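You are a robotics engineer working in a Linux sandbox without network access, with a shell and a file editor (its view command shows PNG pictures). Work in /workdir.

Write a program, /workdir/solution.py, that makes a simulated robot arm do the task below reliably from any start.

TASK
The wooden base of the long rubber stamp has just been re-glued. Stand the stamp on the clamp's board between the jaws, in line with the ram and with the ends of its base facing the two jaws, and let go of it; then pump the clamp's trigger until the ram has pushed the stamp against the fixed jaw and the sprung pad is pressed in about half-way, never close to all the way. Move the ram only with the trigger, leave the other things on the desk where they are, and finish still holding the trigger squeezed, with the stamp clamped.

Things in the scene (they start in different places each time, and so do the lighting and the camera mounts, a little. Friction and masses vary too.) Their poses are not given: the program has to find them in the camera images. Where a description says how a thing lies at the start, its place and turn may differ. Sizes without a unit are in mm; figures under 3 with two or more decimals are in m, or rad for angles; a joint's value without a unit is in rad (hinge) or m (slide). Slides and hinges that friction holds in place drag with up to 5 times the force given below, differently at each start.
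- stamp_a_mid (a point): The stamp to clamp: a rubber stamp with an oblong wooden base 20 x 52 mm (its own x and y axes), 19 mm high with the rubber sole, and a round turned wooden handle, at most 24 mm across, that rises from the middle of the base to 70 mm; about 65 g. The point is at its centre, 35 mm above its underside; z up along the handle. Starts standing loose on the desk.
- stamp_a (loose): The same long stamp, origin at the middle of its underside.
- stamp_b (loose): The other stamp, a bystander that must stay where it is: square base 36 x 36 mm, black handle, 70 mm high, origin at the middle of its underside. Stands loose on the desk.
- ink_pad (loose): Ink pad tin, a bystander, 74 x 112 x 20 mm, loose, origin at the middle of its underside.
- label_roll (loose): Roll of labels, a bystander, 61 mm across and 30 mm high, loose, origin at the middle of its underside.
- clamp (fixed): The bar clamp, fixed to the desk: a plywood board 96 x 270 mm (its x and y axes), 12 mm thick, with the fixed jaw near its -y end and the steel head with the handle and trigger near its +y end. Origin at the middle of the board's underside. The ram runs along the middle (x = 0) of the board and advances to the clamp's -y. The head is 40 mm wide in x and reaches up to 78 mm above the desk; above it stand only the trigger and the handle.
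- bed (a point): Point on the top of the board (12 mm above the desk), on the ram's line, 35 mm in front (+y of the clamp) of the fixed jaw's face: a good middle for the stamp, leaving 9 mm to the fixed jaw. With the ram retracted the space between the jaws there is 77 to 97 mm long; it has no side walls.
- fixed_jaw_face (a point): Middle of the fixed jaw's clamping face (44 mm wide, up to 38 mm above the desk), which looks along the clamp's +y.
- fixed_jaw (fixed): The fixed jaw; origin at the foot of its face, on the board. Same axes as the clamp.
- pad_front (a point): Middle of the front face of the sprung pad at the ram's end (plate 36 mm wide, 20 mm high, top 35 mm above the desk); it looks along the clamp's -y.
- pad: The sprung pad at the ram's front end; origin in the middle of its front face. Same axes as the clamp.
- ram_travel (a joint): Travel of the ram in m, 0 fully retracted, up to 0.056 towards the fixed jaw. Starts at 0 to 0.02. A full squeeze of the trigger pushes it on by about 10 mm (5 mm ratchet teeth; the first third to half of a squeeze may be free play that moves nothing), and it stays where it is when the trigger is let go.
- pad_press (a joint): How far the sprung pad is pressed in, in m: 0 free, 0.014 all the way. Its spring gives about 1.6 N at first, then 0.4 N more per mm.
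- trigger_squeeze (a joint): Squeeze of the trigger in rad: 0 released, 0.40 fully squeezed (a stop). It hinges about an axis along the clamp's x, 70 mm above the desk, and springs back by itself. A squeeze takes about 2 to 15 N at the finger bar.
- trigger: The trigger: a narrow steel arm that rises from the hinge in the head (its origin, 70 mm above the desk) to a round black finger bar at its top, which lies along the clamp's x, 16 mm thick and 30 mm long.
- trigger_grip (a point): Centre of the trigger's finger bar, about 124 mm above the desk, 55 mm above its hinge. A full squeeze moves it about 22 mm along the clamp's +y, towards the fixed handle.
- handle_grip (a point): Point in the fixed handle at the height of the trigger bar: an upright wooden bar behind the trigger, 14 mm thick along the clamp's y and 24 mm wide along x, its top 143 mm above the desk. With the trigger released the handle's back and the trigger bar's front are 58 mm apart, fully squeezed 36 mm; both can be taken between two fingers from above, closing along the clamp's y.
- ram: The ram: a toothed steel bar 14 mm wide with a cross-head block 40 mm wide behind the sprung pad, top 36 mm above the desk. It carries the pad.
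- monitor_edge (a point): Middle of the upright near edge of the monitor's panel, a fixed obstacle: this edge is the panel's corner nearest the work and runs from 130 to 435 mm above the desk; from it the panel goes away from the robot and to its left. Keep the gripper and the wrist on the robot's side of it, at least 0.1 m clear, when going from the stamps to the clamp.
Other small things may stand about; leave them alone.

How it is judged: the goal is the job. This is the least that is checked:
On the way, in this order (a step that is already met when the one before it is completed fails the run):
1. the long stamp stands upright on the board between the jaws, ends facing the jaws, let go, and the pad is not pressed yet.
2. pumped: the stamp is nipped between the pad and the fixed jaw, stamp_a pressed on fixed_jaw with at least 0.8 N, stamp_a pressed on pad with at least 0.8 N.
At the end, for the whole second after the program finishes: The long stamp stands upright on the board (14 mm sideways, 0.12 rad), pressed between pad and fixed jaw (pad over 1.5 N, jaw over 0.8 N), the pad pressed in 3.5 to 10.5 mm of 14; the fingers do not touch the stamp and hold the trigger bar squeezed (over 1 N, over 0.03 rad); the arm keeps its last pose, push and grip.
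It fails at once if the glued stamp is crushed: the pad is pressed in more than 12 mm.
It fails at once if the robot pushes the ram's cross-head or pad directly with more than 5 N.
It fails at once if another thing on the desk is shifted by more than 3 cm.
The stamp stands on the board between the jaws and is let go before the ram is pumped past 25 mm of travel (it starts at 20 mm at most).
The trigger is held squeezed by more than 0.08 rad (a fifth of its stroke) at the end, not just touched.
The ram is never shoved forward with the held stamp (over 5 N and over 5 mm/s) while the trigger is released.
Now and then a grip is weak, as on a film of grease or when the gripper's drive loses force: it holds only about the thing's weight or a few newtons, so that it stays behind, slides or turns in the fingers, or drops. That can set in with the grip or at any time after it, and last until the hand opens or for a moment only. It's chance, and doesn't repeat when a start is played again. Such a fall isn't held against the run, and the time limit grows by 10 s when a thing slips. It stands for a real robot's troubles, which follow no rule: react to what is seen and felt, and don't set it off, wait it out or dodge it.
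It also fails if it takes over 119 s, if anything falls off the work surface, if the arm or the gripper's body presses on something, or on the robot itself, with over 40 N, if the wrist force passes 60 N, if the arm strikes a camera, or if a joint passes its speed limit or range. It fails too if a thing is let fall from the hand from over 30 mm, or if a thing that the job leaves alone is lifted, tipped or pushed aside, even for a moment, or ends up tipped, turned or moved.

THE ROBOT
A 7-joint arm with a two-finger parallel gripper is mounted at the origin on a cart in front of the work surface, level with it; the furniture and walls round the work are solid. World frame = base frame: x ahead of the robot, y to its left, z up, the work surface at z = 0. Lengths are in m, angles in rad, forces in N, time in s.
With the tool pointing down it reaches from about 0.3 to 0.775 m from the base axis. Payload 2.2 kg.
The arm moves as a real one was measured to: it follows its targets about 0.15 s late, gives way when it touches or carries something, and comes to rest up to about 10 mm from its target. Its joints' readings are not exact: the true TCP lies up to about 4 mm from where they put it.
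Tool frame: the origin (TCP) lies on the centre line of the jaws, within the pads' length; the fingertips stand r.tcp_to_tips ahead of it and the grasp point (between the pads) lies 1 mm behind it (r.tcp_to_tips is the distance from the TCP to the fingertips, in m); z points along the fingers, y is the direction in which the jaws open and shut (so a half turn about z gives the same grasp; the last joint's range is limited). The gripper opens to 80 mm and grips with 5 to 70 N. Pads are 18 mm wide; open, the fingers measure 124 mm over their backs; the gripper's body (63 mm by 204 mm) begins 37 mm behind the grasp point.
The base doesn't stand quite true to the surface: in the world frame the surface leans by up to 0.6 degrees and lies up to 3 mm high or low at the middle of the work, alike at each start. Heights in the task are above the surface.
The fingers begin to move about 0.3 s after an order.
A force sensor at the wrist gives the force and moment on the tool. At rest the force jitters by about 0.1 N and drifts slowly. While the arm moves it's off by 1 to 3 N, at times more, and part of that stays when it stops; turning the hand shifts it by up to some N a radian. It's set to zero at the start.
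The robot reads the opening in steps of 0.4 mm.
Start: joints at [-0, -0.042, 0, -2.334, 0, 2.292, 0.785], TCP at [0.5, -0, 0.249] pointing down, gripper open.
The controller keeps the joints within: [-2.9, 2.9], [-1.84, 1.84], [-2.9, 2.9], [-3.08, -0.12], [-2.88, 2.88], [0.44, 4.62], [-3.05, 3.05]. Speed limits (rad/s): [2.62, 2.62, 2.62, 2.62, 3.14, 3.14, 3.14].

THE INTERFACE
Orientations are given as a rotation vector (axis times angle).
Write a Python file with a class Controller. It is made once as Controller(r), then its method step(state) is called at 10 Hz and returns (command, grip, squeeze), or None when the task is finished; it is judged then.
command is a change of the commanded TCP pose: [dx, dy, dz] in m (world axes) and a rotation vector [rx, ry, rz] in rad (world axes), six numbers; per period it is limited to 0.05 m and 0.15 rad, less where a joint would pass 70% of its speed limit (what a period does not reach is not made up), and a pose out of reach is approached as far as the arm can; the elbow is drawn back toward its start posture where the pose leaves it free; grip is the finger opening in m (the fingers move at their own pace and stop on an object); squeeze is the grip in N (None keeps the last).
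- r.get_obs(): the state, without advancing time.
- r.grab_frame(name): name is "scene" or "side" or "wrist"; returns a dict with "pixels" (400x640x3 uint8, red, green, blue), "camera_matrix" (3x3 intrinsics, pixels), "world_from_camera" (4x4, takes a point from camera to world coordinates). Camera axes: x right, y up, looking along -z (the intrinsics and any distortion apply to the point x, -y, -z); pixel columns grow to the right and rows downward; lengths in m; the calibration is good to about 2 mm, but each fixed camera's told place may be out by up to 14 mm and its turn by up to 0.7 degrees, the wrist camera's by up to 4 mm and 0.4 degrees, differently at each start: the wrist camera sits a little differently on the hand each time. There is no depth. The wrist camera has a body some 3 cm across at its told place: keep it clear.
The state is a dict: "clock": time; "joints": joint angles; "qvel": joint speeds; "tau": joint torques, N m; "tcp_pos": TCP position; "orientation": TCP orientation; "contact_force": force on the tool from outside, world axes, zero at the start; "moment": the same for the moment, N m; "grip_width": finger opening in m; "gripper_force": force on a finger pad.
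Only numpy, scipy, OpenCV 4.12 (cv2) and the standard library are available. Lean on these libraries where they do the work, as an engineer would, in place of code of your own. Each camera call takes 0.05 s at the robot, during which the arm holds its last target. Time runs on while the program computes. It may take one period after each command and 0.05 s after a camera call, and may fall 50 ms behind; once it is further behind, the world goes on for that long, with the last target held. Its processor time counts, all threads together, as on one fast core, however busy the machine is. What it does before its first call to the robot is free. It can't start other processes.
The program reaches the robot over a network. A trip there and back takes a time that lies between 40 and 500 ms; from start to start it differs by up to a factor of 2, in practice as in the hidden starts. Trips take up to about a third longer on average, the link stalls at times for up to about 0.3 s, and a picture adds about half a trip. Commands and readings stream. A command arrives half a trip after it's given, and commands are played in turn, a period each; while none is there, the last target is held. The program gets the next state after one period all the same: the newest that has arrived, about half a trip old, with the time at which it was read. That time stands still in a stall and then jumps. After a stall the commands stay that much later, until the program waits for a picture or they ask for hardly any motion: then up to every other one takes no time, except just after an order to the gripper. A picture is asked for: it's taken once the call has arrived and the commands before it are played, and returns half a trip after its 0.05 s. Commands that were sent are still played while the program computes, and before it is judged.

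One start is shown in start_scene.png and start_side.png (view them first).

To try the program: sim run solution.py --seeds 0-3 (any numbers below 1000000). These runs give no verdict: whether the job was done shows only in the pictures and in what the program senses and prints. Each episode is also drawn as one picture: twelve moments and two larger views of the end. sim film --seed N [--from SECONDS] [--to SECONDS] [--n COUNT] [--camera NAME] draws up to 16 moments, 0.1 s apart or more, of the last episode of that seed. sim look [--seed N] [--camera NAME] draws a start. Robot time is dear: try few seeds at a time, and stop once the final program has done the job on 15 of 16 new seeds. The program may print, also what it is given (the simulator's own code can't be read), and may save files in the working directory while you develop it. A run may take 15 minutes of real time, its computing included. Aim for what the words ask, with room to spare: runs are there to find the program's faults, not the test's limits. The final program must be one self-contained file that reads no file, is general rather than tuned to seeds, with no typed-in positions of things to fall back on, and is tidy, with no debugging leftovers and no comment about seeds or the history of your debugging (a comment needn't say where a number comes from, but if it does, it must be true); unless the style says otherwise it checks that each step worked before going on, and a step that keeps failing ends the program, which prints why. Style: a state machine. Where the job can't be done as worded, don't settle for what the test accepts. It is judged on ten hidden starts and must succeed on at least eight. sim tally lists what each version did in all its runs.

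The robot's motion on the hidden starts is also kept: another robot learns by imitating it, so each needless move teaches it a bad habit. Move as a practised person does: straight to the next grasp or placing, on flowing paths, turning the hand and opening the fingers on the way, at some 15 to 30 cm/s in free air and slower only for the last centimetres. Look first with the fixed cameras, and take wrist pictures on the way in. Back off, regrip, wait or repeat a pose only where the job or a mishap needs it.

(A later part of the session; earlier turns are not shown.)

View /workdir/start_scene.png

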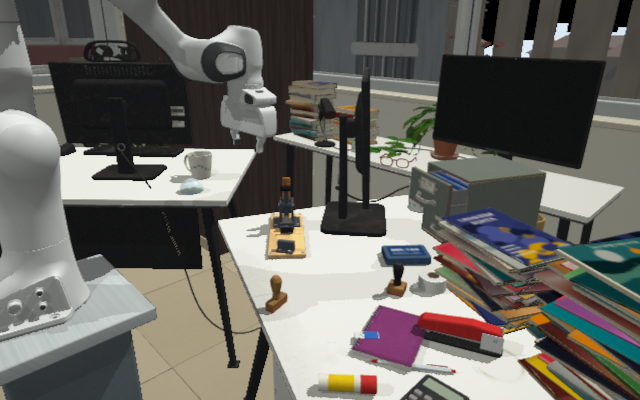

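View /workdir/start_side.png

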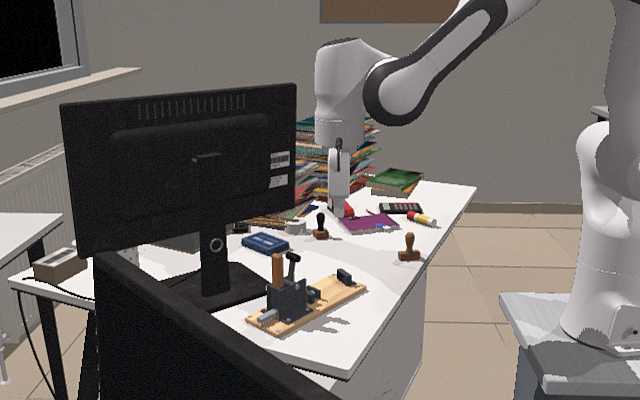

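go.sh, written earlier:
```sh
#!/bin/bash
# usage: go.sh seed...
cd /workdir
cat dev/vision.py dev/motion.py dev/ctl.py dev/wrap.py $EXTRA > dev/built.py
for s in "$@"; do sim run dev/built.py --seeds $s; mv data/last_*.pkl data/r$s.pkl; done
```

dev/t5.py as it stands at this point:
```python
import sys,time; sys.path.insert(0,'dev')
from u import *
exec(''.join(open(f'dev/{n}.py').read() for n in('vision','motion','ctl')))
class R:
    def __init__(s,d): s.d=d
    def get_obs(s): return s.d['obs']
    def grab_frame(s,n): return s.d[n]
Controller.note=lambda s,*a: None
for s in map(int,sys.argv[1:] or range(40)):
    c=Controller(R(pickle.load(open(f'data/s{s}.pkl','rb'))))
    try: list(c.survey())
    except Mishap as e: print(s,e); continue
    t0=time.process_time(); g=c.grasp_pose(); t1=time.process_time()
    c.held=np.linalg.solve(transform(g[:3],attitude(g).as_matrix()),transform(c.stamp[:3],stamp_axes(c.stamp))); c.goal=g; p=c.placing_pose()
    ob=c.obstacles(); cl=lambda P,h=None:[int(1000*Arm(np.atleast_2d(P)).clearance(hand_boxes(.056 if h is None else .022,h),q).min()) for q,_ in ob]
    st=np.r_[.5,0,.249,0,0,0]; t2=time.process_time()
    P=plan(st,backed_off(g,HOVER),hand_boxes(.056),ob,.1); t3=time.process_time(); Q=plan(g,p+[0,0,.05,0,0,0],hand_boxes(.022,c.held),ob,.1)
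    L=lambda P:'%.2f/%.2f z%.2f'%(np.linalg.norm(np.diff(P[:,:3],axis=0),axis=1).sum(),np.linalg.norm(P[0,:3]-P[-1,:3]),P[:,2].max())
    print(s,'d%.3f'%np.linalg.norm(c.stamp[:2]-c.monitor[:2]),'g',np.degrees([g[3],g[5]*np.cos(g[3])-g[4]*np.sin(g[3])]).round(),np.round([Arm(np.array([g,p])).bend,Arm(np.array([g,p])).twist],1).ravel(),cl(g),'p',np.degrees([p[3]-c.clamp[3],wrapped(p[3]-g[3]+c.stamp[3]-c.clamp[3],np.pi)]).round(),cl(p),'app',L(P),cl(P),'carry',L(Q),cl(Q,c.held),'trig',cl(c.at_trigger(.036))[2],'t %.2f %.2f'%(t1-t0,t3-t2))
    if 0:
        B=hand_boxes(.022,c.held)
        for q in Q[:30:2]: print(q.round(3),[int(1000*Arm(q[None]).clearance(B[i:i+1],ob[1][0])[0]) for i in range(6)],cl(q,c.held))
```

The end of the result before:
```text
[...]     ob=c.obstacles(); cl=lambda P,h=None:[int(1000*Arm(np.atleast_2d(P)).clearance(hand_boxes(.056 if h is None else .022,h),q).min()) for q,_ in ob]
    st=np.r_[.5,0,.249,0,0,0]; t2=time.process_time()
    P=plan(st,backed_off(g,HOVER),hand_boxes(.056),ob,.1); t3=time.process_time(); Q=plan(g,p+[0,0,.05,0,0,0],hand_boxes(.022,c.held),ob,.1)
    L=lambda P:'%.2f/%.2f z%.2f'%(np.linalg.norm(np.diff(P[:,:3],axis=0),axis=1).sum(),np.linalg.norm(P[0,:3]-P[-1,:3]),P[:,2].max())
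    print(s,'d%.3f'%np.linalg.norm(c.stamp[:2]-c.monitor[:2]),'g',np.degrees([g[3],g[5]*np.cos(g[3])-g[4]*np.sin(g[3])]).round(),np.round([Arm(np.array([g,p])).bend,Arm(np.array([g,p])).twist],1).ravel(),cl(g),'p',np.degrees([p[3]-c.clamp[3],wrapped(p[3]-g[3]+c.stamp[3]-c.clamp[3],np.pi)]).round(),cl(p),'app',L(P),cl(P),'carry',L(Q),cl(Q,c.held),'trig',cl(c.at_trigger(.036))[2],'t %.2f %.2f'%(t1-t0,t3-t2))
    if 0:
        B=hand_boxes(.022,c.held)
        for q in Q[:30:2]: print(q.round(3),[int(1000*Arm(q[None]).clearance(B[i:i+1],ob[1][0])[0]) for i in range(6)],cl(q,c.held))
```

```bash
cd /workdir; OPENBLAS_NUM_THREADS=1 python3 dev/t5.py; sim tally | tail -30
```

```text
0 d0.112 g [0. 0.] [0.6 0.4 0.  0. ] [47, 28, 33, 60] p [105. -90.] [24, 30, 81, 21] app 0.51/0.42 z0.25 [58, 42, 33, 107] carry 0.32/0.17 z0.18 [47, 23, 33, 29] trig 78 t 0.06 0.10
1 d0.110 g [-10.   0.] [0.6 0.4 0.  0. ] [230, 23, 31, 124] p [140.   0.] [24, 324, 155, 15] app 0.48/0.40 z0.25 [98, 72, 31, 141] carry 0.42/0.28 z0.15 [30, 23, 31, 20] trig 206 t 0.06 0.09
2 d0.165 g [0. 0.] [0.5 0.3 0.  0. ] [135, 23, 57, 58] p [135.   0.] [31, 203, 113, 14] app 0.40/0.39 z0.25 [62, 44, 57, 84] carry 0.24/0.19 z0.11 [36, 23, 57, 17] trig 150 t 0.05 0.08
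3 d0.158 g [40.  0.] [0.5 0.4 0.  0. ] [209, 27, 61, 118] p [130.   0.] [36, 182, 112, 15] app 0.44/0.41 z0.25 [110, 49, 61, 117] carry 0.40/0.25 z0.18 [43, 26, 61, 23] trig 174 t 0.06 0.08
4 d0.152 g [-10.   0.] [0.4 0.4 0.  0. ] [138, 35, 58, 51] p [140.   0.] [25, 233, 100, 14] app 0.30/0.30 z0.25 [103, 82, 58, 82] carry 0.23/0.17 z0.13 [30, 35, 58, 15] trig 139 t 0.06 0.08
5 d0.154 g [-10.   0.] [0.6 0.4 0.  0. ] [194, 91, 39, 125] p [140.   0.] [25, 341, 102, 14] app 0.50/0.45 z0.25 [103, 118, 39, 111] carry 0.39/0.27 z0.15 [30, 91, 39, 20] trig 148 t 0.06 0.08
6 d0.220 g [50.  0.] [0.5 0.4 0.  0. ] [150, 48, 110, 79] p [110.   0.] [31, 82, 75, 19] app 0.48/0.47 z0.25 [72, 67, 99, 87] carry 0.27/0.20 z0.14 [54, 36, 75, 16] trig 123 t 0.06 0.08
7 d0.266 g [0. 0.] [0.3 0.4 0.  0. ] [123, 130, 162, 31] p [135.   0.] [31, 152, 90, 14] app 0.40/0.40 z0.25 [61, 157, 138, 67] carry 0.16/0.14 z0.11 [37, 117, 90, 21] trig 133 t 0.06 0.09
8 d0.237 g [0. 0.] [0.4 0.3 0.  0. ] [208, 58, 125, 97] p [135.   0.] [32, 236, 138, 14] app 0.44/0.44 z0.25 [56, 101, 100, 92] carry 0.29/0.25 z0.13 [38, 58, 99, 18] trig 199 t 0.07 0.16
9 d0.153 g [0. 0.] [0.6 0.4 0.  0. ] [124, 31, 55, 64] p [45.  0.] [23, 35, 118, 15] app 0.49/0.43 z0.25 [46, 35, 55, 76] carry 0.29/0.19 z0.16 [37, 24, 55, 24] trig 157 t 0.07 0.10
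10 d0.151 g [0. 0.] [0.5 0.3 0.  0. ] [64, 23, 44, 56] p [135.   0.] [31, 127, 95, 14] app 0.39/0.37 z0.25 [34, 42, 44, 77] carry 0.16/0.14 z0.11 [36, 23, 44, 24] trig 133 t 0.09 0.10
11 d0.181 g [40.  0.] [0.4 0.4 0.  0. ] [203, 25, 106, 102] p [220.   0.] [25, 189, 104, 14] app 0.39/0.38 z0.25 [128, 50, 100, 122] carry 0.31/0.23 z0.14 [31, 25, 99, 19] trig 126 t 0.06 0.08
12 d0.111 g [ 10. -43.] [0.5 0.8 1.3 0.9] [189, 24, 48, 118] p [115.   0.] [69, 86, 74, 19] app 0.49/0.45 z0.25 [101, 30, 74, 113] carry 0.33/0.27 z0.15 [59, 24, 45, 16] trig 140 t 0.06 0.09
13 d0.116 g [90.  0.] [0.6 0.4 0.  0. ] [113, 18, 36, 95] p [90.  0.] [14, 106, 77, 27] app 0.45/0.41 z0.25 [63, 39, 36, 86] carry 0.28/0.20 z0.15 [46, 18, 36, 24] trig 132 t 0.06 0.09
14 d0.052 g [ 60. -57.] [1.  0.9 1.  1.1] [218, 17, 45, 115] p [90.  0.] [85, 27, 102, 16] app 0.52/0.43 z0.25 [84, 38, 91, 140] carry 0.38/0.24 z0.15 [63, 17, 45, 20] trig 200 t 0.06 0.09
15 d0.111 g [50.  0.] [0.5 0.4 0.  0. ] [170, 28, 42, 98] p [110.   0.] [31, 189, 102, 19] app 0.42/0.38 z0.25 [112, 47, 42, 107] carry 0.42/0.23 z0.19 [54, 27, 42, 24] trig 148 t 0.06 0.09
16 d0.088 g [ 30. -43.] [0.7 0.9 1.1 0.6] [68, 17, 36, 62] p [120.   0.] [64, 25, 73, 22] app 0.49/0.44 z0.25 [41, 30, 74, 67] carry 0.25/0.18 z0.16 [57, 17, 36, 16] trig 90 t 0.06 0.08
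17 d0.112 g [40.  0.] [0.5 0.4 0.  0. ] [114, 75, 37, 46] p [40.  0.] [26, 90, 104, 15] app 0.36/0.35 z0.25 [62, 97, 37, 69] carry 0.21/0.15 z0.13 [31, 75, 37, 19] trig 149 t 0.05 0.13
18 d0.224 g [40.  0.] [0.3 0.4 0.  0. ] [179, 92, 134, 80] p [220.   0.] [25, 170, 118, 14] app 0.35/0.35 z0.25 [100, 118, 108, 100] carry 0.23/0.19 z0.13 [30, 92, 100, 18] trig 138 t 0.06 0.09
19 d0.115 g [80.  0.] [0.6 0.4 0.  0. ] [145, 30, 35, 108] p [215.   0.] [17, 165, 139, 14] app 0.42/0.39 z0.25 [78, 55, 35, 101] carry 0.36/0.22 z0.17 [24, 15, 35, 20] trig 140 t 0.06 0.08
20 d0.291 g [30.  0.] [0.4 0.4 0.  0. ] [271, 102, 191, 165] p [135.   0.] [31, 303, 110, 14] app 0.46/0.46 z0.25 [96, 127, 122, 123] carry 0.34/0.30 z0.13 [37, 102, 101, 22] trig 171 t 0.05 0.08
21 d0.149 g [40.  0.] [0.6 0.4 0.  0. ] [78, 29, 42, 66] p [40.  0.] [25, 37, 103, 15] app 0.49/0.45 z0.25 [40, 46, 42, 74] carry 0.23/0.18 z0.14 [30, 29, 42, 24] trig 90 t 0.06 0.10
22 d0.195 g [-10.   0.] [0.7 0.4 0.  0. ] [286, 81, 41, 196] p [140.   0.] [25, 164, 114, 14] app 0.58/0.50 z0.25 [117, 40, 41, 139] carry 0.50/0.35 z0.15 [29, 32, 41, 20] trig 165 t 0.06 0.08
23 d0.105 g [150.   0.] [0.5 0.4 0.  0. ] [140, 34, 48, 63] p [135.   0.] [31, 264, 110, 14] app 0.32/0.32 z0.25 [106, 80, 48, 99] carry 0.22/0.19 z0.12 [36, 34, 48, 18] trig 153 t 0.06 0.08
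24 d0.091 g [ 50. -29.] [0.7 0.6 0.7 0.8] [110, 23, 38, 52] p [95.  0.] [65, 71, 102, 27] app 0.47/0.40 z0.25 [50, 38, 62, 66] carry 0.21/0.18 z0.13 [63, 23, 37, 18] trig 150 t 0.05 0.08
25 d0.187 g [0. 0.] [0.5 0.4 0.  0. ] [243, 23, 77, 139] p [135.   0.] [31, 176, 117, 14] app 0.46/0.44 z0.25 [111, 35, 77, 125] carry 0.44/0.29 z0.17 [37, 22, 77, 23] trig 169 t 0.05 0.08
26 d0.127 g [ 60. -29.] [0.8 0.6 0.6 0.9] [165, 61, 61, 67] p [75.  0.] [58, 63, 66, 22] app 0.52/0.46 z0.25 [78, 47, 89, 79] carry 0.23/0.18 z0.13 [61, 57, 61, 16] trig 107 t 0.06 0.09
27 d0.228 g [120.   0.] [0.5 0.3 0.  0. ] [209, 37, 114, 154] p [120.   0.] [47, 215, 104, 16] app 0.48/0.46 z0.25 [97, 68, 98, 122] carry 0.32/0.26 z0.14 [56, 37, 100, 16] trig 165 t 0.05 0.08
28 d0.021 g [ 60. -57.] [1.  0.9 1.  1.1] [193, 23, 18, 119] p [120. -45.] [64, 65, 49, 23] app 0.47/0.41 z0.25 [117, 19, 62, 124] carry 0.39/0.21 z0.17 [63, 20, 18, 16] trig 126 t 0.06 0.10
29 d0.225 g [50.  0.] [0.4 0.3 0.  0. ] [195, 56, 140, 98] p [110.   0.] [32, 219, 121, 18] app 0.41/0.41 z0.25 [89, 93, 105, 108] carry 0.27/0.22 z0.12 [54, 56, 100, 17] trig 184 t 0.06 0.09
30 d0.183 g [60.  0.] [0.4 0.4 0.  0. ] [139, 33, 85, 70] p [135.  -0.] [30, 124, 63, 14] app 0.38/0.37 z0.25 [84, 58, 85, 88] carry 0.24/0.14 z0.14 [36, 19, 65, 24] trig 117 t 0.06 0.08
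31 d0.110 g [ 10. -43.] [0.5 1.  1.3 0.5] [40, 88, 52, 20] p [130.   0.] [58, 19, 48, 13] app 0.48/0.45 z0.25 [51, 86, 78, 61] carry 0.40/0.15 z0.11 [29, 47, 44, 12] trig 50 t 0.05 0.09
32 d0.226 g [-30.   0.] [0.4 0.4 0.  0. ] [261, 113, 125, 136] p [135.   0.] [31, 329, 123, 14] app 0.42/0.41 z0.25 [119, 146, 100, 128] carry 0.34/0.29 z0.14 [37, 113, 102, 19] trig 173 t 0.10 0.08
33 d0.104 g [30.  0.] [0.5 0.3 0.  0. ] [142, 30, 38, 70] p [135.   0.] [31, 250, 132, 14] app 0.37/0.35 z0.25 [85, 64, 38, 93] carry 0.27/0.20 z0.14 [37, 30, 38, 19] trig 181 t 0.06 0.08
34 d0.165 g [-20. -14.] [0.4 0.5 0.2 0.4] [158, 30, 45, 141] p [115.   0.] [51, 129, 71, 16] app 0.55/0.48 z0.25 [79, 38, 52, 111] carry 0.40/0.27 z0.15 [65, 19, 45, 18] trig 161 t 0.06 0.09
35 d0.239 g [110.   0.] [0.5 0.3 0.  0. ] [285, 36, 121, 217] p [110.  -0.] [31, 198, 131, 19] app 0.49/0.47 z0.25 [90, 47, 101, 133] carry 0.42/0.33 z0.14 [54, 30, 98, 19] trig 216 t 0.06 0.08
36 d0.204 g [50.  0.] [0.4 0.3 0.  0. ] [135, 104, 107, 67] p [110.   0.] [31, 215, 96, 19] app 0.37/0.36 z0.25 [66, 128, 100, 77] carry 0.21/0.15 z0.14 [51, 104, 96, 19] trig 165 t 0.06 0.08
37 d0.151 g [50.  0.] [0.5 0.4 0.  0. ] [216, 47, 73, 125] p [110.   0.] [32, 243, 103, 18] app 0.42/0.40 z0.25 [104, 70, 73, 117] carry 0.39/0.25 z0.15 [54, 29, 73, 20] trig 186 t 0.06 0.08
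38 d0.294 g [100.   0.] [0.4 0.3 0.  0. ] [124, 135, 180, 32] p [115.   0.] [39, 151, 110, 17] app 0.45/0.45 z0.25 [38, 154, 113, 68] carry 0.18/0.13 z0.13 [55, 135, 110, 15] trig 144 t 0.06 0.08
39 d0.172 g [-10.   0.] [0.5 0.3 0.  0. ] [210, 27, 61, 109] p [140.   0.] [25, 250, 158, 14] app 0.40/0.39 z0.25 [93, 47, 61, 115] carry 0.30/0.26 z0.13 [30, 27, 61, 22] trig 203 t 0.06 0.08
version 1, dev/cap.py: 2 runs, on seeds 0-1; peak wrist force 0 N, highest fall 0 mm, largest shift of a thing to be left alone 0 mm
version 2, dev/cap.py: 40 runs, on seeds 0-39; peak wrist force 0 N, highest fall 0 mm, largest shift of a thing to be left alone 0 mm
version 3, dev/explore.py: 1 runs, on seeds 1; peak wrist force 1 N, highest fall 0 mm, largest shift of a thing to be left alone 0 mm
version 4, dev/built.py: 1 runs, on seeds 3; peak wrist force 15 N, highest fall 0 mm, largest shift of a thing to be left alone 0 mm
version 5, dev/built.py: 3 runs, on seeds 0-2; peak wrist force 11 N, highest fall 0 mm, largest shift of a thing to be left alone 0 mm
version 6, dev/built.py: 4 runs, on seeds 4-7; peak wrist force 11 N, highest fall 0 mm, largest shift of a thing to be left alone 0 mm
version 7, dev/built.py: 3 runs, on seeds 0,12,14; peak wrist force 13 N, highest fall 0 mm, largest shift of a thing to be left alone 0 mm
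version 8, dev/built.py: 1 runs, on seeds 20; peak wrist force 9 N, highest fall 0 mm, largest shift of a thing to be left alone 0 mm
version 9, dev/built.py: 1 runs, on seeds 25; peak wrist force 9 N, highest fall 57 mm, largest shift of a thing to be left alone 7 mm
version 10, dev/built.py: 1 runs, on seeds 27; peak wrist force 11 N, highest fall 0 mm, largest shift of a thing to be left alone 0 mm
version 11, dev/built.py: 1 runs, on seeds 29; peak wrist force 11 N, highest fall 0 mm, largest shift of a thing to be left alone 0 mm
version 12, dev/built.py: 1 runs, on seeds 30; peak wrist force 50 N, highest fall 48 mm, largest shift of a thing to be left alone 0 mm
The program as it stands hasn't run.
```

```bash
cd /workdir; for c in 12 16 25; do sed "s/^Controller.note=/REGRASP_COST=$c\nController.note=/" dev/t5.py > /tmp/t5.py; OPENBLAS_NUM_THREADS=1 python3 /tmp/t5.py 0 28 31; done
```

```text
0 d0.112 g [ 40. -14.] [0.6 0.2 0.4 0.7] [64, 13, 29, 59] p [55.  0.] [32, 45, 115, 20] app 0.48/0.43 z0.25 [57, 33, 42, 82] carry 0.25/0.17 z0.17 [60, 16, 28, 17] trig 78 t 0.06 0.08
28 d0.021 g [ 60. -57.] [1.  0.9 1.  1.1] [193, 23, 18, 119] p [120. -45.] [64, 65, 49, 23] app 0.47/0.41 z0.25 [117, 19, 62, 124] carry 0.39/0.21 z0.17 [63, 20, 18, 16] trig 126 t 0.06 0.10
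31 d0.110 g [ 10. -43.] [0.5 1.  1.3 0.5] [40, 88, 52, 20] p [130.   0.] [58, 19, 48, 13] app 0.48/0.45 z0.25 [51, 86, 78, 61] carry 0.40/0.15 z0.11 [29, 47, 44, 12] trig 50 t 0.06 0.09
0 d0.112 g [ 40. -14.] [0.6 0.2 0.4 0.7] [64, 13, 29, 59] p [55.  0.] [32, 45, 115, 20] app 0.48/0.43 z0.25 [57, 33, 42, 82] carry 0.25/0.17 z0.17 [60, 16, 28, 17] trig 78 t 0.05 0.09
28 d0.021 g [ 20. -57.] [0.7 0.9 1.6 1. ] [144, 26, 12, 70] p [125.   0.] [61, 65, 37, 22] app 0.42/0.38 z0.25 [130, 35, 56, 85] carry 0.29/0.21 z0.16 [58, 26, 12, 16] trig 126 t 0.06 0.09
31 d0.110 g [ 10. -43.] [0.5 1.  1.3 0.5] [40, 88, 52, 20] p [130.   0.] [58, 19, 48, 13] app 0.48/0.45 z0.25 [51, 86, 78, 61] carry 0.40/0.15 z0.11 [29, 47, 44, 12] trig 50 t 0.06 0.09
0 d0.112 g [ 40. -14.] [0.6 0.2 0.4 0.7] [64, 13, 29, 59] p [55.  0.] [32, 45, 115, 20] app 0.48/0.43 z0.25 [57, 33, 42, 82] carry 0.25/0.17 z0.17 [60, 16, 28, 17] trig 78 t 0.05 0.08
28 d0.021 g [ 20. -57.] [0.7 0.9 1.6 1. ] [144, 26, 12, 70] p [125.   0.] [61, 65, 37, 22] app 0.42/0.38 z0.25 [130, 35, 56, 85] carry 0.29/0.21 z0.16 [58, 26, 12, 16] trig 126 t 0.06 0.09
31 d0.110 g [ 10. -43.] [0.5 1.  1.3 0.5] [40, 88, 52, 20] p [130.   0.] [58, 19, 48, 13] app 0.48/0.45 z0.25 [51, 86, 78, 61] carry 0.40/0.15 z0.11 [29, 47, 44, 12] trig 50 t 0.06 0.09
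```

```bash
cd /workdir; dev/go.sh 0 31 | cut -c1-190
```

```text
seed 0: ran (24.02 s, 0.57 s of it while the program computed)
  peaks (forces smoothed over 0.04 s; joint_speed as a share of its limit): {'wrist_N': 9.16, 'joint_speed': 0.45}
  printed:
    0.0 survey
    1.0 [ 0.485  -0.2347  0.     -0.8909] [ 0.4796 -0.2495 -0.0008 -0.8884 -0.108  -0.3     0.0121  0.      0.    ] 0.9006
    1.0 [ 0.614 -0.312  0.   ] [ 0.4786 -0.3827] 1.4324 [ 0.5404 -0.3994  0.      2.8798  0.      0.    ] 1.4425
    1.0 approach
    1.0 path 0.5477 0.4258 0.2484 [0.2081 0.1669 0.1488 0.1365 0.1107 0.0616 0.0202] [0.0624 0.0335 0.0081 0.0827 0.037 ]
    4.8 [ 0.546  -0.3997  0.0012  3.0426  0.      0.    ] 0.9099 [ 0.5404 -0.3994  0.107   1.9199  0.      0.    ]
    4.8 grasp
    7.0 [ 0.0005 -0.0005  0.0028] 0.0219
    7.0 carry
    7.0 path 0.2708 0.1727 0.1666 [0.0223 0.048  0.0584 0.0543 0.0578 0.0709 0.0772] [0.0621 0.0202 0.0223 0.0238]
    9.1 [ 0.0015 -0.0004  0.0036  0.0032  0.0006 -0.0134 -0.0097  0.      0.    ] 0.8068
    9.1 [ 0.0003  0.0001  0.0006 -0.0205  0.0128 -0.0076] 0.9639 0.0219
    9.1 place
    11.1 [-0.0009  0.0011 -0.0025] -0.015 3.7491 -1.4838
    11.8 in line 0.0 0.0 0.0
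    11.8 reach_trigger
    11.8 path 0.2366 0.1817 0.2052 [0.0771 0.0791 0.0668 0.0654 0.0804 0.0845 0.0802] [0.031  0.0373 0.0614 0.018  0.0166]
    14.0 [ 0.0029  0.0005 -0.0006  0.0003  0.0001  0.0116 -0.0004  0.      0.    ] 0.7709
    14.0 0.9556
    14.0 in line -0.0018 0.0 0.0198
    14.0 pinch
    15.4 pump
    17.3 0.0612 0.0 [-2.4743 -3.5524 -0.1251] ram -0.0084 press 0.0 geom -0.0206 0.935
    19.1 0.0624 0.0 [-2.2692 -3.6203  0.2261] ram -0.0187 press -0.0002 geom -0.0102 0.9444
    21.1 0.0624 0.0 [-2.4831 -3.381   0.3829] ram -0.0287 press -0.0001 geom -0.0001 0.9635
    21.1 tighten
    22.6 0.0412 12.9902 [ 3.6319 -4.4401 -5.0474] ram -0.0363 press 0.0059 geom 0.0074 1.0
    22.6 hold
    22.6 0.0412 12.9902
    clamped: pad pressed in 5.9 mm, trigger held at 0.31 rad with 13 N
seed 0 drawn, picture: /workdir/pics/film_60_0.png
1 run
seed 31: ran (41.08 s, 3.27 s of it while the program computed)
  peaks (forces smoothed over 0.04 s; joint_speed as a share of its limit): {'wrist_N': 23.38, 'joint_speed': 0.51}
  printed:
    0.0 survey
    1.4 [ 0.5005 -0.2764  0.     -0.638 ] [ 0.5082 -0.2832  0.0003 -0.6402 -0.108  -0.3     0.0031  0.      0.    ] 0.9316
    1.4 [ 0.614 -0.308  0.   ] [ 0.3638 -0.4331] 1.2721 [ 0.5782 -0.4105  0.      0.7854  0.      0.    ] 1.2408
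    1.4 approach
    1.4 path 0.499 0.4541 0.2484 [0.205  0.2009 0.1552 0.1239 0.1041 0.1007 0.0845] [0.0613 0.0853 0.0845 0.0599 0.0491]
    5.3 [ 0.5721 -0.4145  0.0011  1.0033  0.      0.    ] 0.9806 [ 0.5411 -0.4241  0.0914  0.3491  0.2565 -0.7048]
    5.3 grasp
    7.7 [-0.0001  0.0001  0.001 ] 0.0219
    7.7 carry
    7.7 path 0.3587 0.1439 0.1123 [0.0577 0.0767 0.1165 0.1097 0.1242 0.096  0.0405] [0.0321 0.0485 0.0405 0.0085]
    11.3 [ 0.0016  0.0094  0.0036 -0.0023  0.0013 -0.0185 -0.0098  0.      0.    ] 0.6904
    11.3 [ 0.0015  0.0015  0.0005  0.0094  0.0053 -0.0039] 0.2778 0.0208
    11.3 place
    14.6 [-0.0005 -0.0003 -0.011 ] -0.0225 1.292 -2.0746
    15.3 in line -0.0 0.0 0.0
    15.3 reach_trigger
    15.3 path 0.2582 0.1865 0.1935 [0.0356 0.045  0.0465 0.0766 0.0779 0.0763 0.0543] [0.031  0.0183 0.0356 0.0014 0.0122]
    18.1 [-0.002   0.0007 -0.0028 -0.0006 -0.0013  0.0018  0.      0.      0.    ] 0.8684
    18.1 0.1932
    reach_trigger: the stamp does not stand in line between the jaws; going to search
    18.1 search
    18.1 path 0.1515 0.1382 0.1943 [0.0543 0.0571 0.063  0.0682 0.0689 0.0685 0.064 ] [0.0339 0.1182 0.0543 0.123  0.0796]
    20.2 [ 0.4525 -0.3008  0.0234  5.2533  0.0135  1.5339] 0.8919
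    20.2 in line -0.0276 0.0166 -0.3869
    20.2 approach
    20.2 path 0.127 0.1121 0.17 [0.064  0.052  0.0456 0.0437 0.0313 0.0302 0.0234] [0.0618 0.0617 0.0233 0.0298 0.0426]
    23.1 [ 0.4526 -0.3001  0.0238  4.4253 -0.0014  1.5144] 0.1062 [ 0.4974 -0.3771  0.0717  2.1029  0.6463  0.3805]
    approach: the stamp is not where it was expected; going to search
    23.1 search
    23.1 path 0.1736 0.1323 0.17 [0.0234 0.0464 0.0463 0.052  0.0481 0.0633 0.0624] [0.0484 0.0617 0.0234 0.0298 0.0426]
    26.0 [ 0.454  -0.3016  0.0225  5.2312 -0.0141  1.5061] 0.934
    26.0 in line -0.0259 0.0169 -0.4089
    26.0 approach
    26.0 path 0.152 0.1328 0.17 [0.0624 0.0497 0.0442 0.0452 0.0341 0.0327 0.0231] [0.0495 0.0629 0.0231 0.031  0.0424]
    28.6 [ 0.4561 -0.2969  0.0225  6.1079 -0.0151  1.5326] 0.0949 [ 0.4986 -0.378   0.0721  2.099   0.6478  0.378 ]
    approach: the stamp is not where it was expected; going to search
    28.6 search
    28.6 path 0.1735 0.1319 0.17 [0.0231 0.0464 0.0459 0.0514 0.0468 0.0616 0.0608] [0.0479 0.0629 0.0231 0.031  0.0424]
    31.6 [ 0.454  -0.3016  0.0225  5.2364 -0.0084  1.506 ] 0.9619
    31.6 in line -0.0259 0.0169 -0.4038
    31.6 approach
    31.6 path 0.151 0.1319 0.17 [0.0608 0.0482 0.0435 0.0446 0.0338 0.0325 0.023 ] [0.0492 0.063  0.023  0.031  0.0424]
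    34.2 [ 0.4558 -0.2972  0.0225  6.0959 -0.0117  1.5373] 0.141 [ 0.4987 -0.3779  0.0721  2.1004  0.6473  0.3789]
    approach: the stamp is not where it was expected; going to search
    34.2 search
    34.2 path 0.1735 0.1319 0.17 [0.023  0.0463 0.0458 0.0513 0.0468 0.0616 0.0608] [0.048  0.063  0.023  0.031  0.0424]
    37.0 [ 0.454  -0.3016  0.0226  5.2352 -0.0102  1.5074] 0.9623
    37.0 in line -0.026 0.0169 -0.405
    37.0 approach
    37.0 path 0.1509 0.1319 0.17 [0.0608 0.0482 0.0435 0.0447 0.0338 0.0325 0.023 ] [0.0492 0.0629 0.023  0.031  0.0424]
    39.5 [ 0.4591 -0.2985  0.0222  6.1459 -0.0243  1.5172] 0.1277 [ 0.4986 -0.3779  0.0721  2.1003  0.6473  0.3788]
    approach: the stamp is not where it was expected; giving up
seed 31 drawn, picture: /workdir/pics/film_61_31.png
1 run
```

View /workdir/pics/film_61_31.png

```bash
cd /workdir; python3 dev/show.py 31:3,4,5,6,7,8; cat dev/lg.py dev/show.py; python3 dev/lg.py 31 7 18
```

View /workdir/pics/a.png

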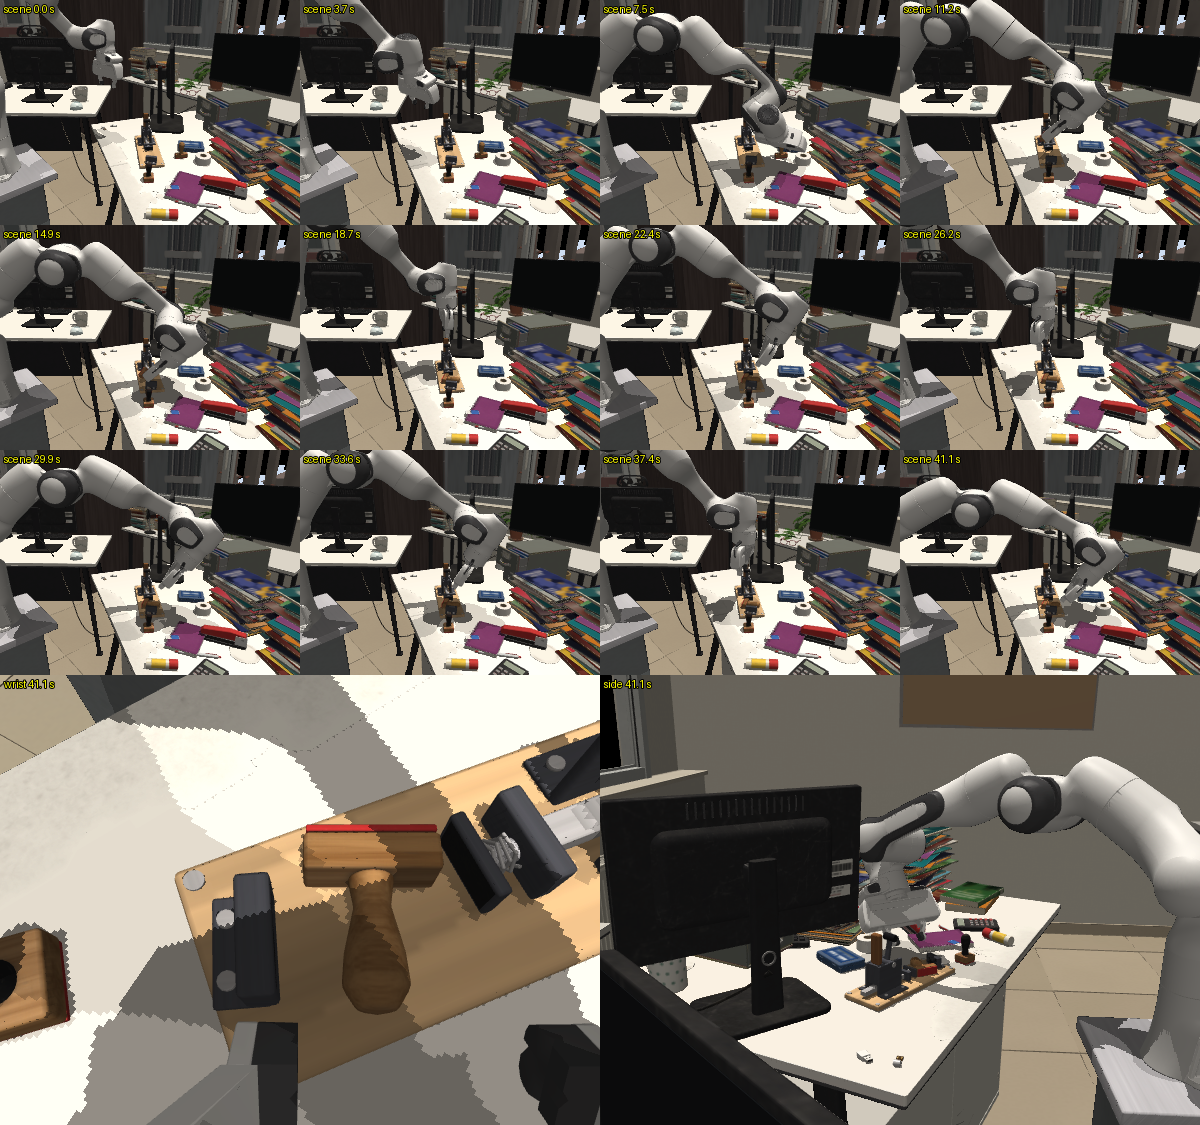

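```text
import sys; sys.path.insert(0,'dev')
from u import *
log,fr=pickle.load(open(f'data/r{sys.argv[1]}.pkl','rb')); a,b=map(float,sys.argv[2:4])
for st,g,tr,gr,cur in log:
  if a<st['clock']<b: print('%.2f'%st['clock'],cur[:6],np.round((st['tcp_pos']-g[:3])*1000,1),np.round(g[:3]*1000).astype(int),np.round(g[3:],2),'%.1f %.1f %.1f'%(gr*1000,st['grip_width']*1000,st['gripper_force']),np.round(st['contact_force'],1))
import sys; sys.path.insert(0,'dev')
from t1 import *
ims=[]
for a in sys.argv[1:]:
    s,_,idx=a.partition(':')
    log,fr=pickle.load(open(f'data/r{s}.pkl','rb'))
    fr=[fr[int(i)] for i in idx.split(',')] if idx else fr[3:]
    for x in fr:
        im=draw(x['f'],View(x['f']),x['draw'],(0,0,640,400),1); cv2.putText(im,'%s %.1f'%(s,x['st']['clock']),(5,20),0,.6,(0,0,255),2); ims.append(im)
while len(ims)%3: ims.append(ims[0]*0)
cv2.imwrite('pics/a.png',np.vstack([np.hstack(ims[i:i+3]) for i in range(0,len(ims),3)]))
7.07 grasp [-1.6 -0.2  3.9] [ 572 -414   50] [ 0.35  0.26 -0.7 ] 0.0 55.9 0.0 [-0.9 -0.1 -0.1]
7.13 grasp [-1.6 -0.5  3.8] [ 572 -414   50] [ 0.35  0.26 -0.7 ] 0.0 55.9 0.0 [-0.9 -0.3 -0.3]
7.32 grasp [-1.3 -0.8  2.8] [ 572 -414   50] [ 0.35  0.26 -0.7 ] 0.0 55.6 0.0 [-0.7 -0.3 -0.2]
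7.42 grasp [-1.1 -0.6  2.2] [ 572 -414   50] [ 0.35  0.26 -0.7 ] 0.0 48.4 0.0 [-0.8 -0.1  0.1]
7.50 grasp [-0.8 -0.3  1.8] [ 572 -414   50] [ 0.35  0.26 -0.7 ] 0.0 40.4 0.0 [-0.9  0.2  0.1]
7.60 grasp [-0.4 -0.1  1.4] [ 572 -414   50] [ 0.35  0.26 -0.7 ] 0.0 30.2 0.1 [-0.7  0.3  0.2]
7.69 carry [ 0.6 -0.4  1. ] [ 571 -414   50] [ 0.35  0.26 -0.7 ] 0.0 21.9 30.0 [-1.2 -0.1  1.8]
7.81 carry [ 6.3 -4.6  1.1] [ 566 -410   50] [ 0.35  0.26 -0.7 ] 0.0 21.5 29.9 [-0.9 -0.1  0.5]
7.83 carry [ 18.5 -13.5   1. ] [ 554 -401   50] [ 0.37  0.26 -0.69] 0.0 21.5 29.9 [-0.8  0.2  0.4]
8.01 carry [ 35.1 -25.7   0.9] [ 537 -389   50] [ 0.4   0.27 -0.67] 0.0 21.5 29.9 [-0.9  0.1  1. ]
8.09 carry [ 51.7 -37.7   0.7] [ 521 -377   51] [ 0.45  0.29 -0.64] 0.0 21.5 29.9 [-1.1 -0.1  0.9]
8.18 carry [ 66.9 -48.6   0.3] [ 506 -367   51] [ 0.51  0.31 -0.61] 0.0 21.5 29.9 [-1.2  0.2  1.2]
8.28 carry [ 80.6 -58.5  -0.2] [ 492 -357   51] [ 0.57  0.32 -0.57] 0.0 21.5 29.8 [-0.4 -0.3  3. ]
8.40 carry [ 91.6 -66.4  -1. ] [ 479 -347   52] [ 0.63  0.34 -0.53] 0.0 21.5 29.7 [ 1.5 -2.1  8.3]
8.47 carry [ 98.6 -71.6  -1.8] [ 467 -339   52] [ 0.69  0.36 -0.5 ] 0.0 21.5 29.7 [ 0.9 -2.3  9.7]
8.61 carry [ 92.3 -67.6  -2.7] [ 455 -330   53] [ 0.76  0.38 -0.46] 0.0 21.5 29.7 [ 1.8 -2.4  9.7]
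8.70 carry [ 88.  -65.1  -3.6] [ 444 -323   54] [ 0.82  0.4  -0.42] 0.0 21.5 29.8 [-1.1 -3.1  6.5]
8.78 carry [ 86.7 -64.6  -4. ] [ 434 -315   55] [ 0.89  0.42 -0.38] 0.0 21.5 30.0 [ 6.4 -6.8  0.9]
8.88 carry [ 88.5 -69.4  -2.5] [ 424 -309   56] [ 0.96  0.45 -0.34] 0.0 22.3 30.7 [ 10.  -12.4   2.8]
8.89 carry [ 96.2 -75.4  -3.4] [ 415 -302   57] [ 1.03  0.47 -0.29] 0.0 22.3 30.7 [ 10.5 -12.    4. ]
8.89 carry [104.5 -81.3  -4.8] [ 407 -296   59] [ 1.1   0.49 -0.25] 0.0 22.3 30.7 [ 10.5 -12.    4. ]
9.20 carry [ 83.8 -66.   -4.2] [ 400 -291   60] [ 1.17  0.51 -0.21] 0.0 20.8 29.7 [2.4 0.7 3.1]
9.28 carry [ 72.5 -52.2 -13.7] [ 393 -287   62] [ 1.24  0.53 -0.17] 0.0 20.8 29.8 [-0.8  0.5  2. ]
9.38 carry [ 67.7 -47.3 -18.2] [ 387 -283   64] [ 1.32  0.55 -0.12] 0.0 20.8 29.8 [-1.2 -0.5  3.1]
9.51 carry [ 63.8 -44.  -18.9] [ 383 -280   67] [ 1.39  0.58 -0.08] 0.0 20.8 29.9 [-0.1 -0.2  1.1]
9.61 carry [ 57.4 -39.6 -21.3] [ 380 -278   69] [ 1.46  0.6  -0.03] 0.0 20.8 29.9 [-1.9 -0.4 -0.3]
9.70 carry [ 49.2 -33.7 -24.9] [ 379 -277   73] [1.54 0.62 0.01] 0.0 20.8 29.9 [-2.7  0.6 -1.9]
9.80 carry [ 38.8 -25.8 -28.4] [ 380 -278   77] [1.61 0.65 0.06] 0.0 20.8 29.9 [-0.7 -1.3 -1.2]
9.90 carry [ 26.3 -16.1 -31.5] [ 385 -282   81] [1.69 0.67 0.1 ] 0.0 20.8 29.9 [ 0.1  0.  -1.4]
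9.98 carry [ 11.3  -4.7 -35.1] [ 395 -289   87] [1.75 0.69 0.14] 0.0 20.8 29.9 [-0.7  0.4 -0.9]
10.07 carry [ -8.8  10.2 -39.3] [ 409 -300   94] [1.81 0.71 0.17] 0.0 20.8 29.9 [-1.4 -0.1  0.3]
10.19 carry [-35.4  30.  -42.3] [ 428 -314  101] [1.84 0.72 0.2 ] 0.0 20.8 29.9 [-2.4  0.7 -0.5]
10.30 carry [-58.1  47.  -44. ] [ 447 -327  107] [1.86 0.72 0.2 ] 0.0 20.8 29.9 [-1.3  0.4 -0.5]
10.40 carry [-72.8  57.7 -42.2] [ 459 -337  111] [1.86 0.72 0.21] 0.0 20.8 29.9 [-2.   0.1 -0.6]
10.49 carry [-79.1  61.5 -36.9] [ 465 -341  112] [1.86 0.72 0.21] 0.0 20.8 29.9 [-0.9 -0.8 -0.3]
10.61 carry [-78.5  59.1 -27.2] [ 465 -341  112] [1.86 0.72 0.21] 0.0 20.8 29.9 [-2.6  0.6 -1.7]
10.72 place [-71.4  52.1 -18.3] [ 465 -341  112] [1.86 0.72 0.21] 0.0 20.8 29.9 [-1.8  0.2 -0.7]
12.12 place [-0.9  0.2  2.1] [ 466 -339  110] [1.86 0.72 0.21] 0.0 20.8 29.9 [-1.1 -0.8 -0.7]
12.23 place [-1.6 -2.9  6.2] [ 466 -336  106] [1.86 0.72 0.21] 0.0 20.8 29.9 [-1.  -0.9 -1. ]
12.35 place [-2.4 -6.6 13.2] [ 467 -333   99] [1.86 0.72 0.21] 0.0 20.8 29.9 [-0.9 -0.9 -0.5]
12.45 place [-2.8 -8.6 21.9] [ 467 -331   91] [1.86 0.72 0.21] 0.0 20.8 29.9 [-1.2 -0.5 -1. ]
12.55 place [-1.8 -8.6 31.5] [ 467 -330   82] [1.86 0.72 0.21] 0.0 20.8 29.9 [-1.3 -0.7 -1.3]
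12.66 place [-0.2 -7.7 38.9] [ 467 -330   74] [1.86 0.72 0.21] 0.0 20.8 29.9 [-0.8 -1.3 -0.3]
12.71 place [ 0.1 -6.8 42.8] [ 467 -330   68] [1.86 0.72 0.21] 0.0 20.8 29.9 [-1.3 -0.7 -0.8]
12.79 place [ 0.2 -4.3 41.5] [ 467 -330   66] [1.86 0.72 0.21] 0.0 20.8 29.9 [-1.  -1.  -0.6]
12.96 place [-0.9  1.9 30.7] [ 467 -330   66] [1.86 0.72 0.21] 0.0 20.8 29.9 [-1.4 -1.  -0.2]
13.05 place [-2.7  4.1 24.7] [ 467 -330   64] [1.86 0.72 0.21] 0.0 20.8 29.9 [-1.1 -1.3 -0.6]
13.14 place [-3.9  4.4 18.5] [ 467 -330   63] [1.86 0.72 0.21] 0.0 20.8 29.9 [-1.8 -1.1 -1.2]
13.26 place [-4.2  3.9 12.1] [ 467 -330   61] [1.86 0.72 0.21] 0.0 20.8 29.9 [-1.6 -0.9 -2.1]
13.36 place [-3.8  3.5 10.1] [ 467 -330   60] [1.86 0.72 0.21] 0.0 20.8 29.9 [-1.5 -1.2 -1.3]
13.44 place [-3.3  3.  10.8] [ 467 -330   58] [1.86 0.72 0.21] 0.0 20.8 29.9 [-1.  -0.9 -1.1]
13.46 place [-3.2  2.9 12.3] [ 467 -330   57] [1.86 0.72 0.21] 0.0 20.8 29.9 [-0.4 -1.  -1.2]
13.66 place [-1.7  1.1 13.4] [ 467 -330   55] [1.86 0.72 0.21] 0.0 20.8 29.9 [-1.1 -0.6 -0.9]
13.76 place [-1.2  0.5 13.6] [ 467 -330   54] [1.86 0.72 0.21] 0.0 20.8 29.9 [-0.9 -1.4 -0.9]
13.86 place [-0.7  0.4 13.6] [ 467 -330   52] [1.86 0.72 0.21] 0.0 20.8 29.9 [-1.  -0.5 -1.2]
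13.94 place [-0.4  0.2 13.8] [ 467 -330   51] [1.86 0.72 0.21] 0.0 20.8 29.9 [-0.8 -0.9 -0.5]
14.05 place [-0.1  0.  13.4] [ 467 -330   49] [1.86 0.72 0.21] 0.0 20.8 29.9 [-1.2 -0.6 -0.3]
14.12 place [-0.  -0.2 13.5] [ 467 -330   48] [1.86 0.72 0.21] 0.0 20.8 29.9 [-1.1 -0.6 -0.9]
14.26 place [-0.1 -0.3 12.4] [ 467 -330   46] [1.86 0.72 0.21] 0.0 20.8 29.9 [-1.2 -1.7 -0.5]
14.35 place [-0.1 -0.2 12.2] [ 467 -330   45] [1.86 0.72 0.21] 0.0 20.8 29.9 [-1.  -0.5  0.1]
14.38 place [-0.2 -0.2 13.1] [ 467 -330   43] [1.86 0.72 0.21] 0.0 20.8 29.9 [-1.4 -0.9  0.1]
14.56 place [-0.5 -0.3  0. ] [ 467 -330   55] [1.86 0.72 0.21] 56.0 20.8 29.8 [-1.4 -1.1  1.3]
14.64 place [-0.5 -0.4 -0.6] [ 467 -330   55] [1.86 0.72 0.21] 56.0 20.8 29.8 [-1. -1.  2.]
14.74 place [-0.7 -0.6 -1.5] [ 467 -330   55] [1.86 0.72 0.21] 56.0 20.8 29.8 [-1.1 -1.6  2.9]
14.83 place [-0.8 -0.8 -2.5] [ 467 -330   55] [1.86 0.72 0.21] 56.0 20.8 29.8 [-1.3 -1.9  3.1]
14.96 place [-0.9 -1.2 -4.1] [ 467 -330   55] [1.86 0.72 0.21] 56.0 20.8 29.7 [-1.4 -2.1  3.6]
15.05 place [-1.  -1.2 -5. ] [ 467 -330   55] [1.86 0.72 0.21] 56.0 20.8 29.8 [-2.6 -0.4  1.2]
15.10 place [-0.6 -1.2 -4.8] [ 467 -330   55] [1.86 0.72 0.21] 56.0 20.8 29.9 [-2.3 -0.6  1.7]
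15.25 place [ 1.8 -2.5 -3.1] [ 467 -330   55] [1.86 0.72 0.21] 56.0 21.9 0.0 [-1.4 -1.5 -0.1]
15.33 reach_ [ 2.5 -2.6 -3.6] [ 467 -330   56] [1.86 0.72 0.21] 80.0 28.7 0.0 [-1.1 -0.7  0.2]
15.45 reach_ [ 4.7 -3.7 -9.6] [ 465 -329   62] [1.86 0.72 0.2 ] 80.0 40.1 0.0 [-1.3 -0.9 -0.1]
15.56 reach_ [  8.8  -6.3 -21.3] [ 461 -326   73] [1.88 0.7  0.2 ] 80.0 50.7 0.0 [-1.1 -0.8  0.3]
15.66 reach_ [ 13.1  -9.6 -34.7] [ 457 -323   87] [1.91 0.66 0.19] 80.0 55.2 0.0 [-1.6 -0.9  0.2]
15.77 reach_ [ 16.8 -13.1 -47.1] [ 453 -320   99] [1.95 0.62 0.18] 80.0 55.9 0.0 [-0.9 -1.   0.5]
15.86 reach_ [ 19.7 -16.4 -57.9] [ 450 -316  110] [2.   0.57 0.16] 80.0 55.9 0.0 [-1.2 -1.1 -0.1]
15.96 reach_ [ 22.1 -19.9 -67.6] [ 448 -313  120] [2.04 0.52 0.15] 80.0 55.9 0.0 [-1.5 -1.1 -0.2]
16.05 reach_ [ 24.4 -24.  -74.8] [ 446 -310  129] [2.09 0.47 0.13] 80.0 57.1 0.0 [-1.1 -0.  -0.3]
16.16 reach_ [ 24.9 -27.2 -74.5] [ 444 -306  138] [2.13 0.42 0.12] 80.0 66.2 0.0 [-0.3 -1.3 -1.6]
16.26 reach_ [ 23.3 -29.3 -68.2] [ 444 -302  147] [2.18 0.36 0.1 ] 80.0 76.0 0.0 [-0.8  0.   0.9]
16.32 reach_ [ 21.9 -32.3 -65.7] [ 444 -297  155] [2.22 0.31 0.09] 80.0 79.0 0.0 [-1.9 -0.5 -0.9]
16.42 reach_ [ 18.7 -34.1 -60.2] [ 445 -292  163] [2.27 0.26 0.07] 80.0 79.8 0.0 [-1.1  0.5  0.4]
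16.55 reach_ [ 12.3 -33.5 -53.4] [ 447 -287  171] [2.31 0.21 0.06] 80.0 80.1 0.0 [-0.5 -1.  -0.7]
16.62 reach_ [  6.5 -36.9 -55.2] [ 451 -280  179] [2.36 0.16 0.05] 80.0 80.1 0.0 [-0.4 -1.1 -0.4]
16.70 reach_ [ -2.2 -40.9 -55.3] [ 457 -272  185] [2.4  0.11 0.03] 80.0 80.1 0.0 [ 0.4 -1.2 -0.7]
16.87 reach_ [-16.  -43.1 -47.2] [ 468 -262  191] [2.44 0.07 0.02] 80.0 80.1 0.0 [-1.9 -1.2  0.3]
16.96 reach_ [-33.5 -49.7 -42.3] [ 485 -251  193] [2.47 0.03 0.01] 80.0 80.1 0.0 [-2.1  0.6  0.3]
17.02 reach_ [-55.3 -58.  -36.5] [ 506 -240  192] [2.49 0.01 0.  ] 80.0 80.1 0.0 [-2.3 -1.  -1.1]
17.16 reach_ [-75.9 -58.7 -21.9] [ 527 -231  189] [2.5 0.  0. ] 80.0 80.1 0.0 [-1.8 -1.5 -0.8]
17.25 reach_ [-88.1 -57.7 -11.8] [ 541 -225  186] [2.5 0.  0. ] 80.0 80.1 0.0 [-2.  -0.8 -0.8]
17.35 reach_ [-89.1 -51.3  -3.1] [ 547 -223  184] [2.5 0.  0. ] 80.0 80.1 0.0 [-1.5 -2.2  1.4]
17.46 reach_ [-80.  -40.    3.7] [ 548 -223  184] [2.5 0.  0. ] 80.0 80.1 0.0 [-0.6 -0.9 -0.6]
17.56 search [-66.3 -27.5   6.9] [ 548 -223  185] [2.5 0.  0. ] 56.0 80.1 0.0 [-2.4 -0.3  1.1]
```

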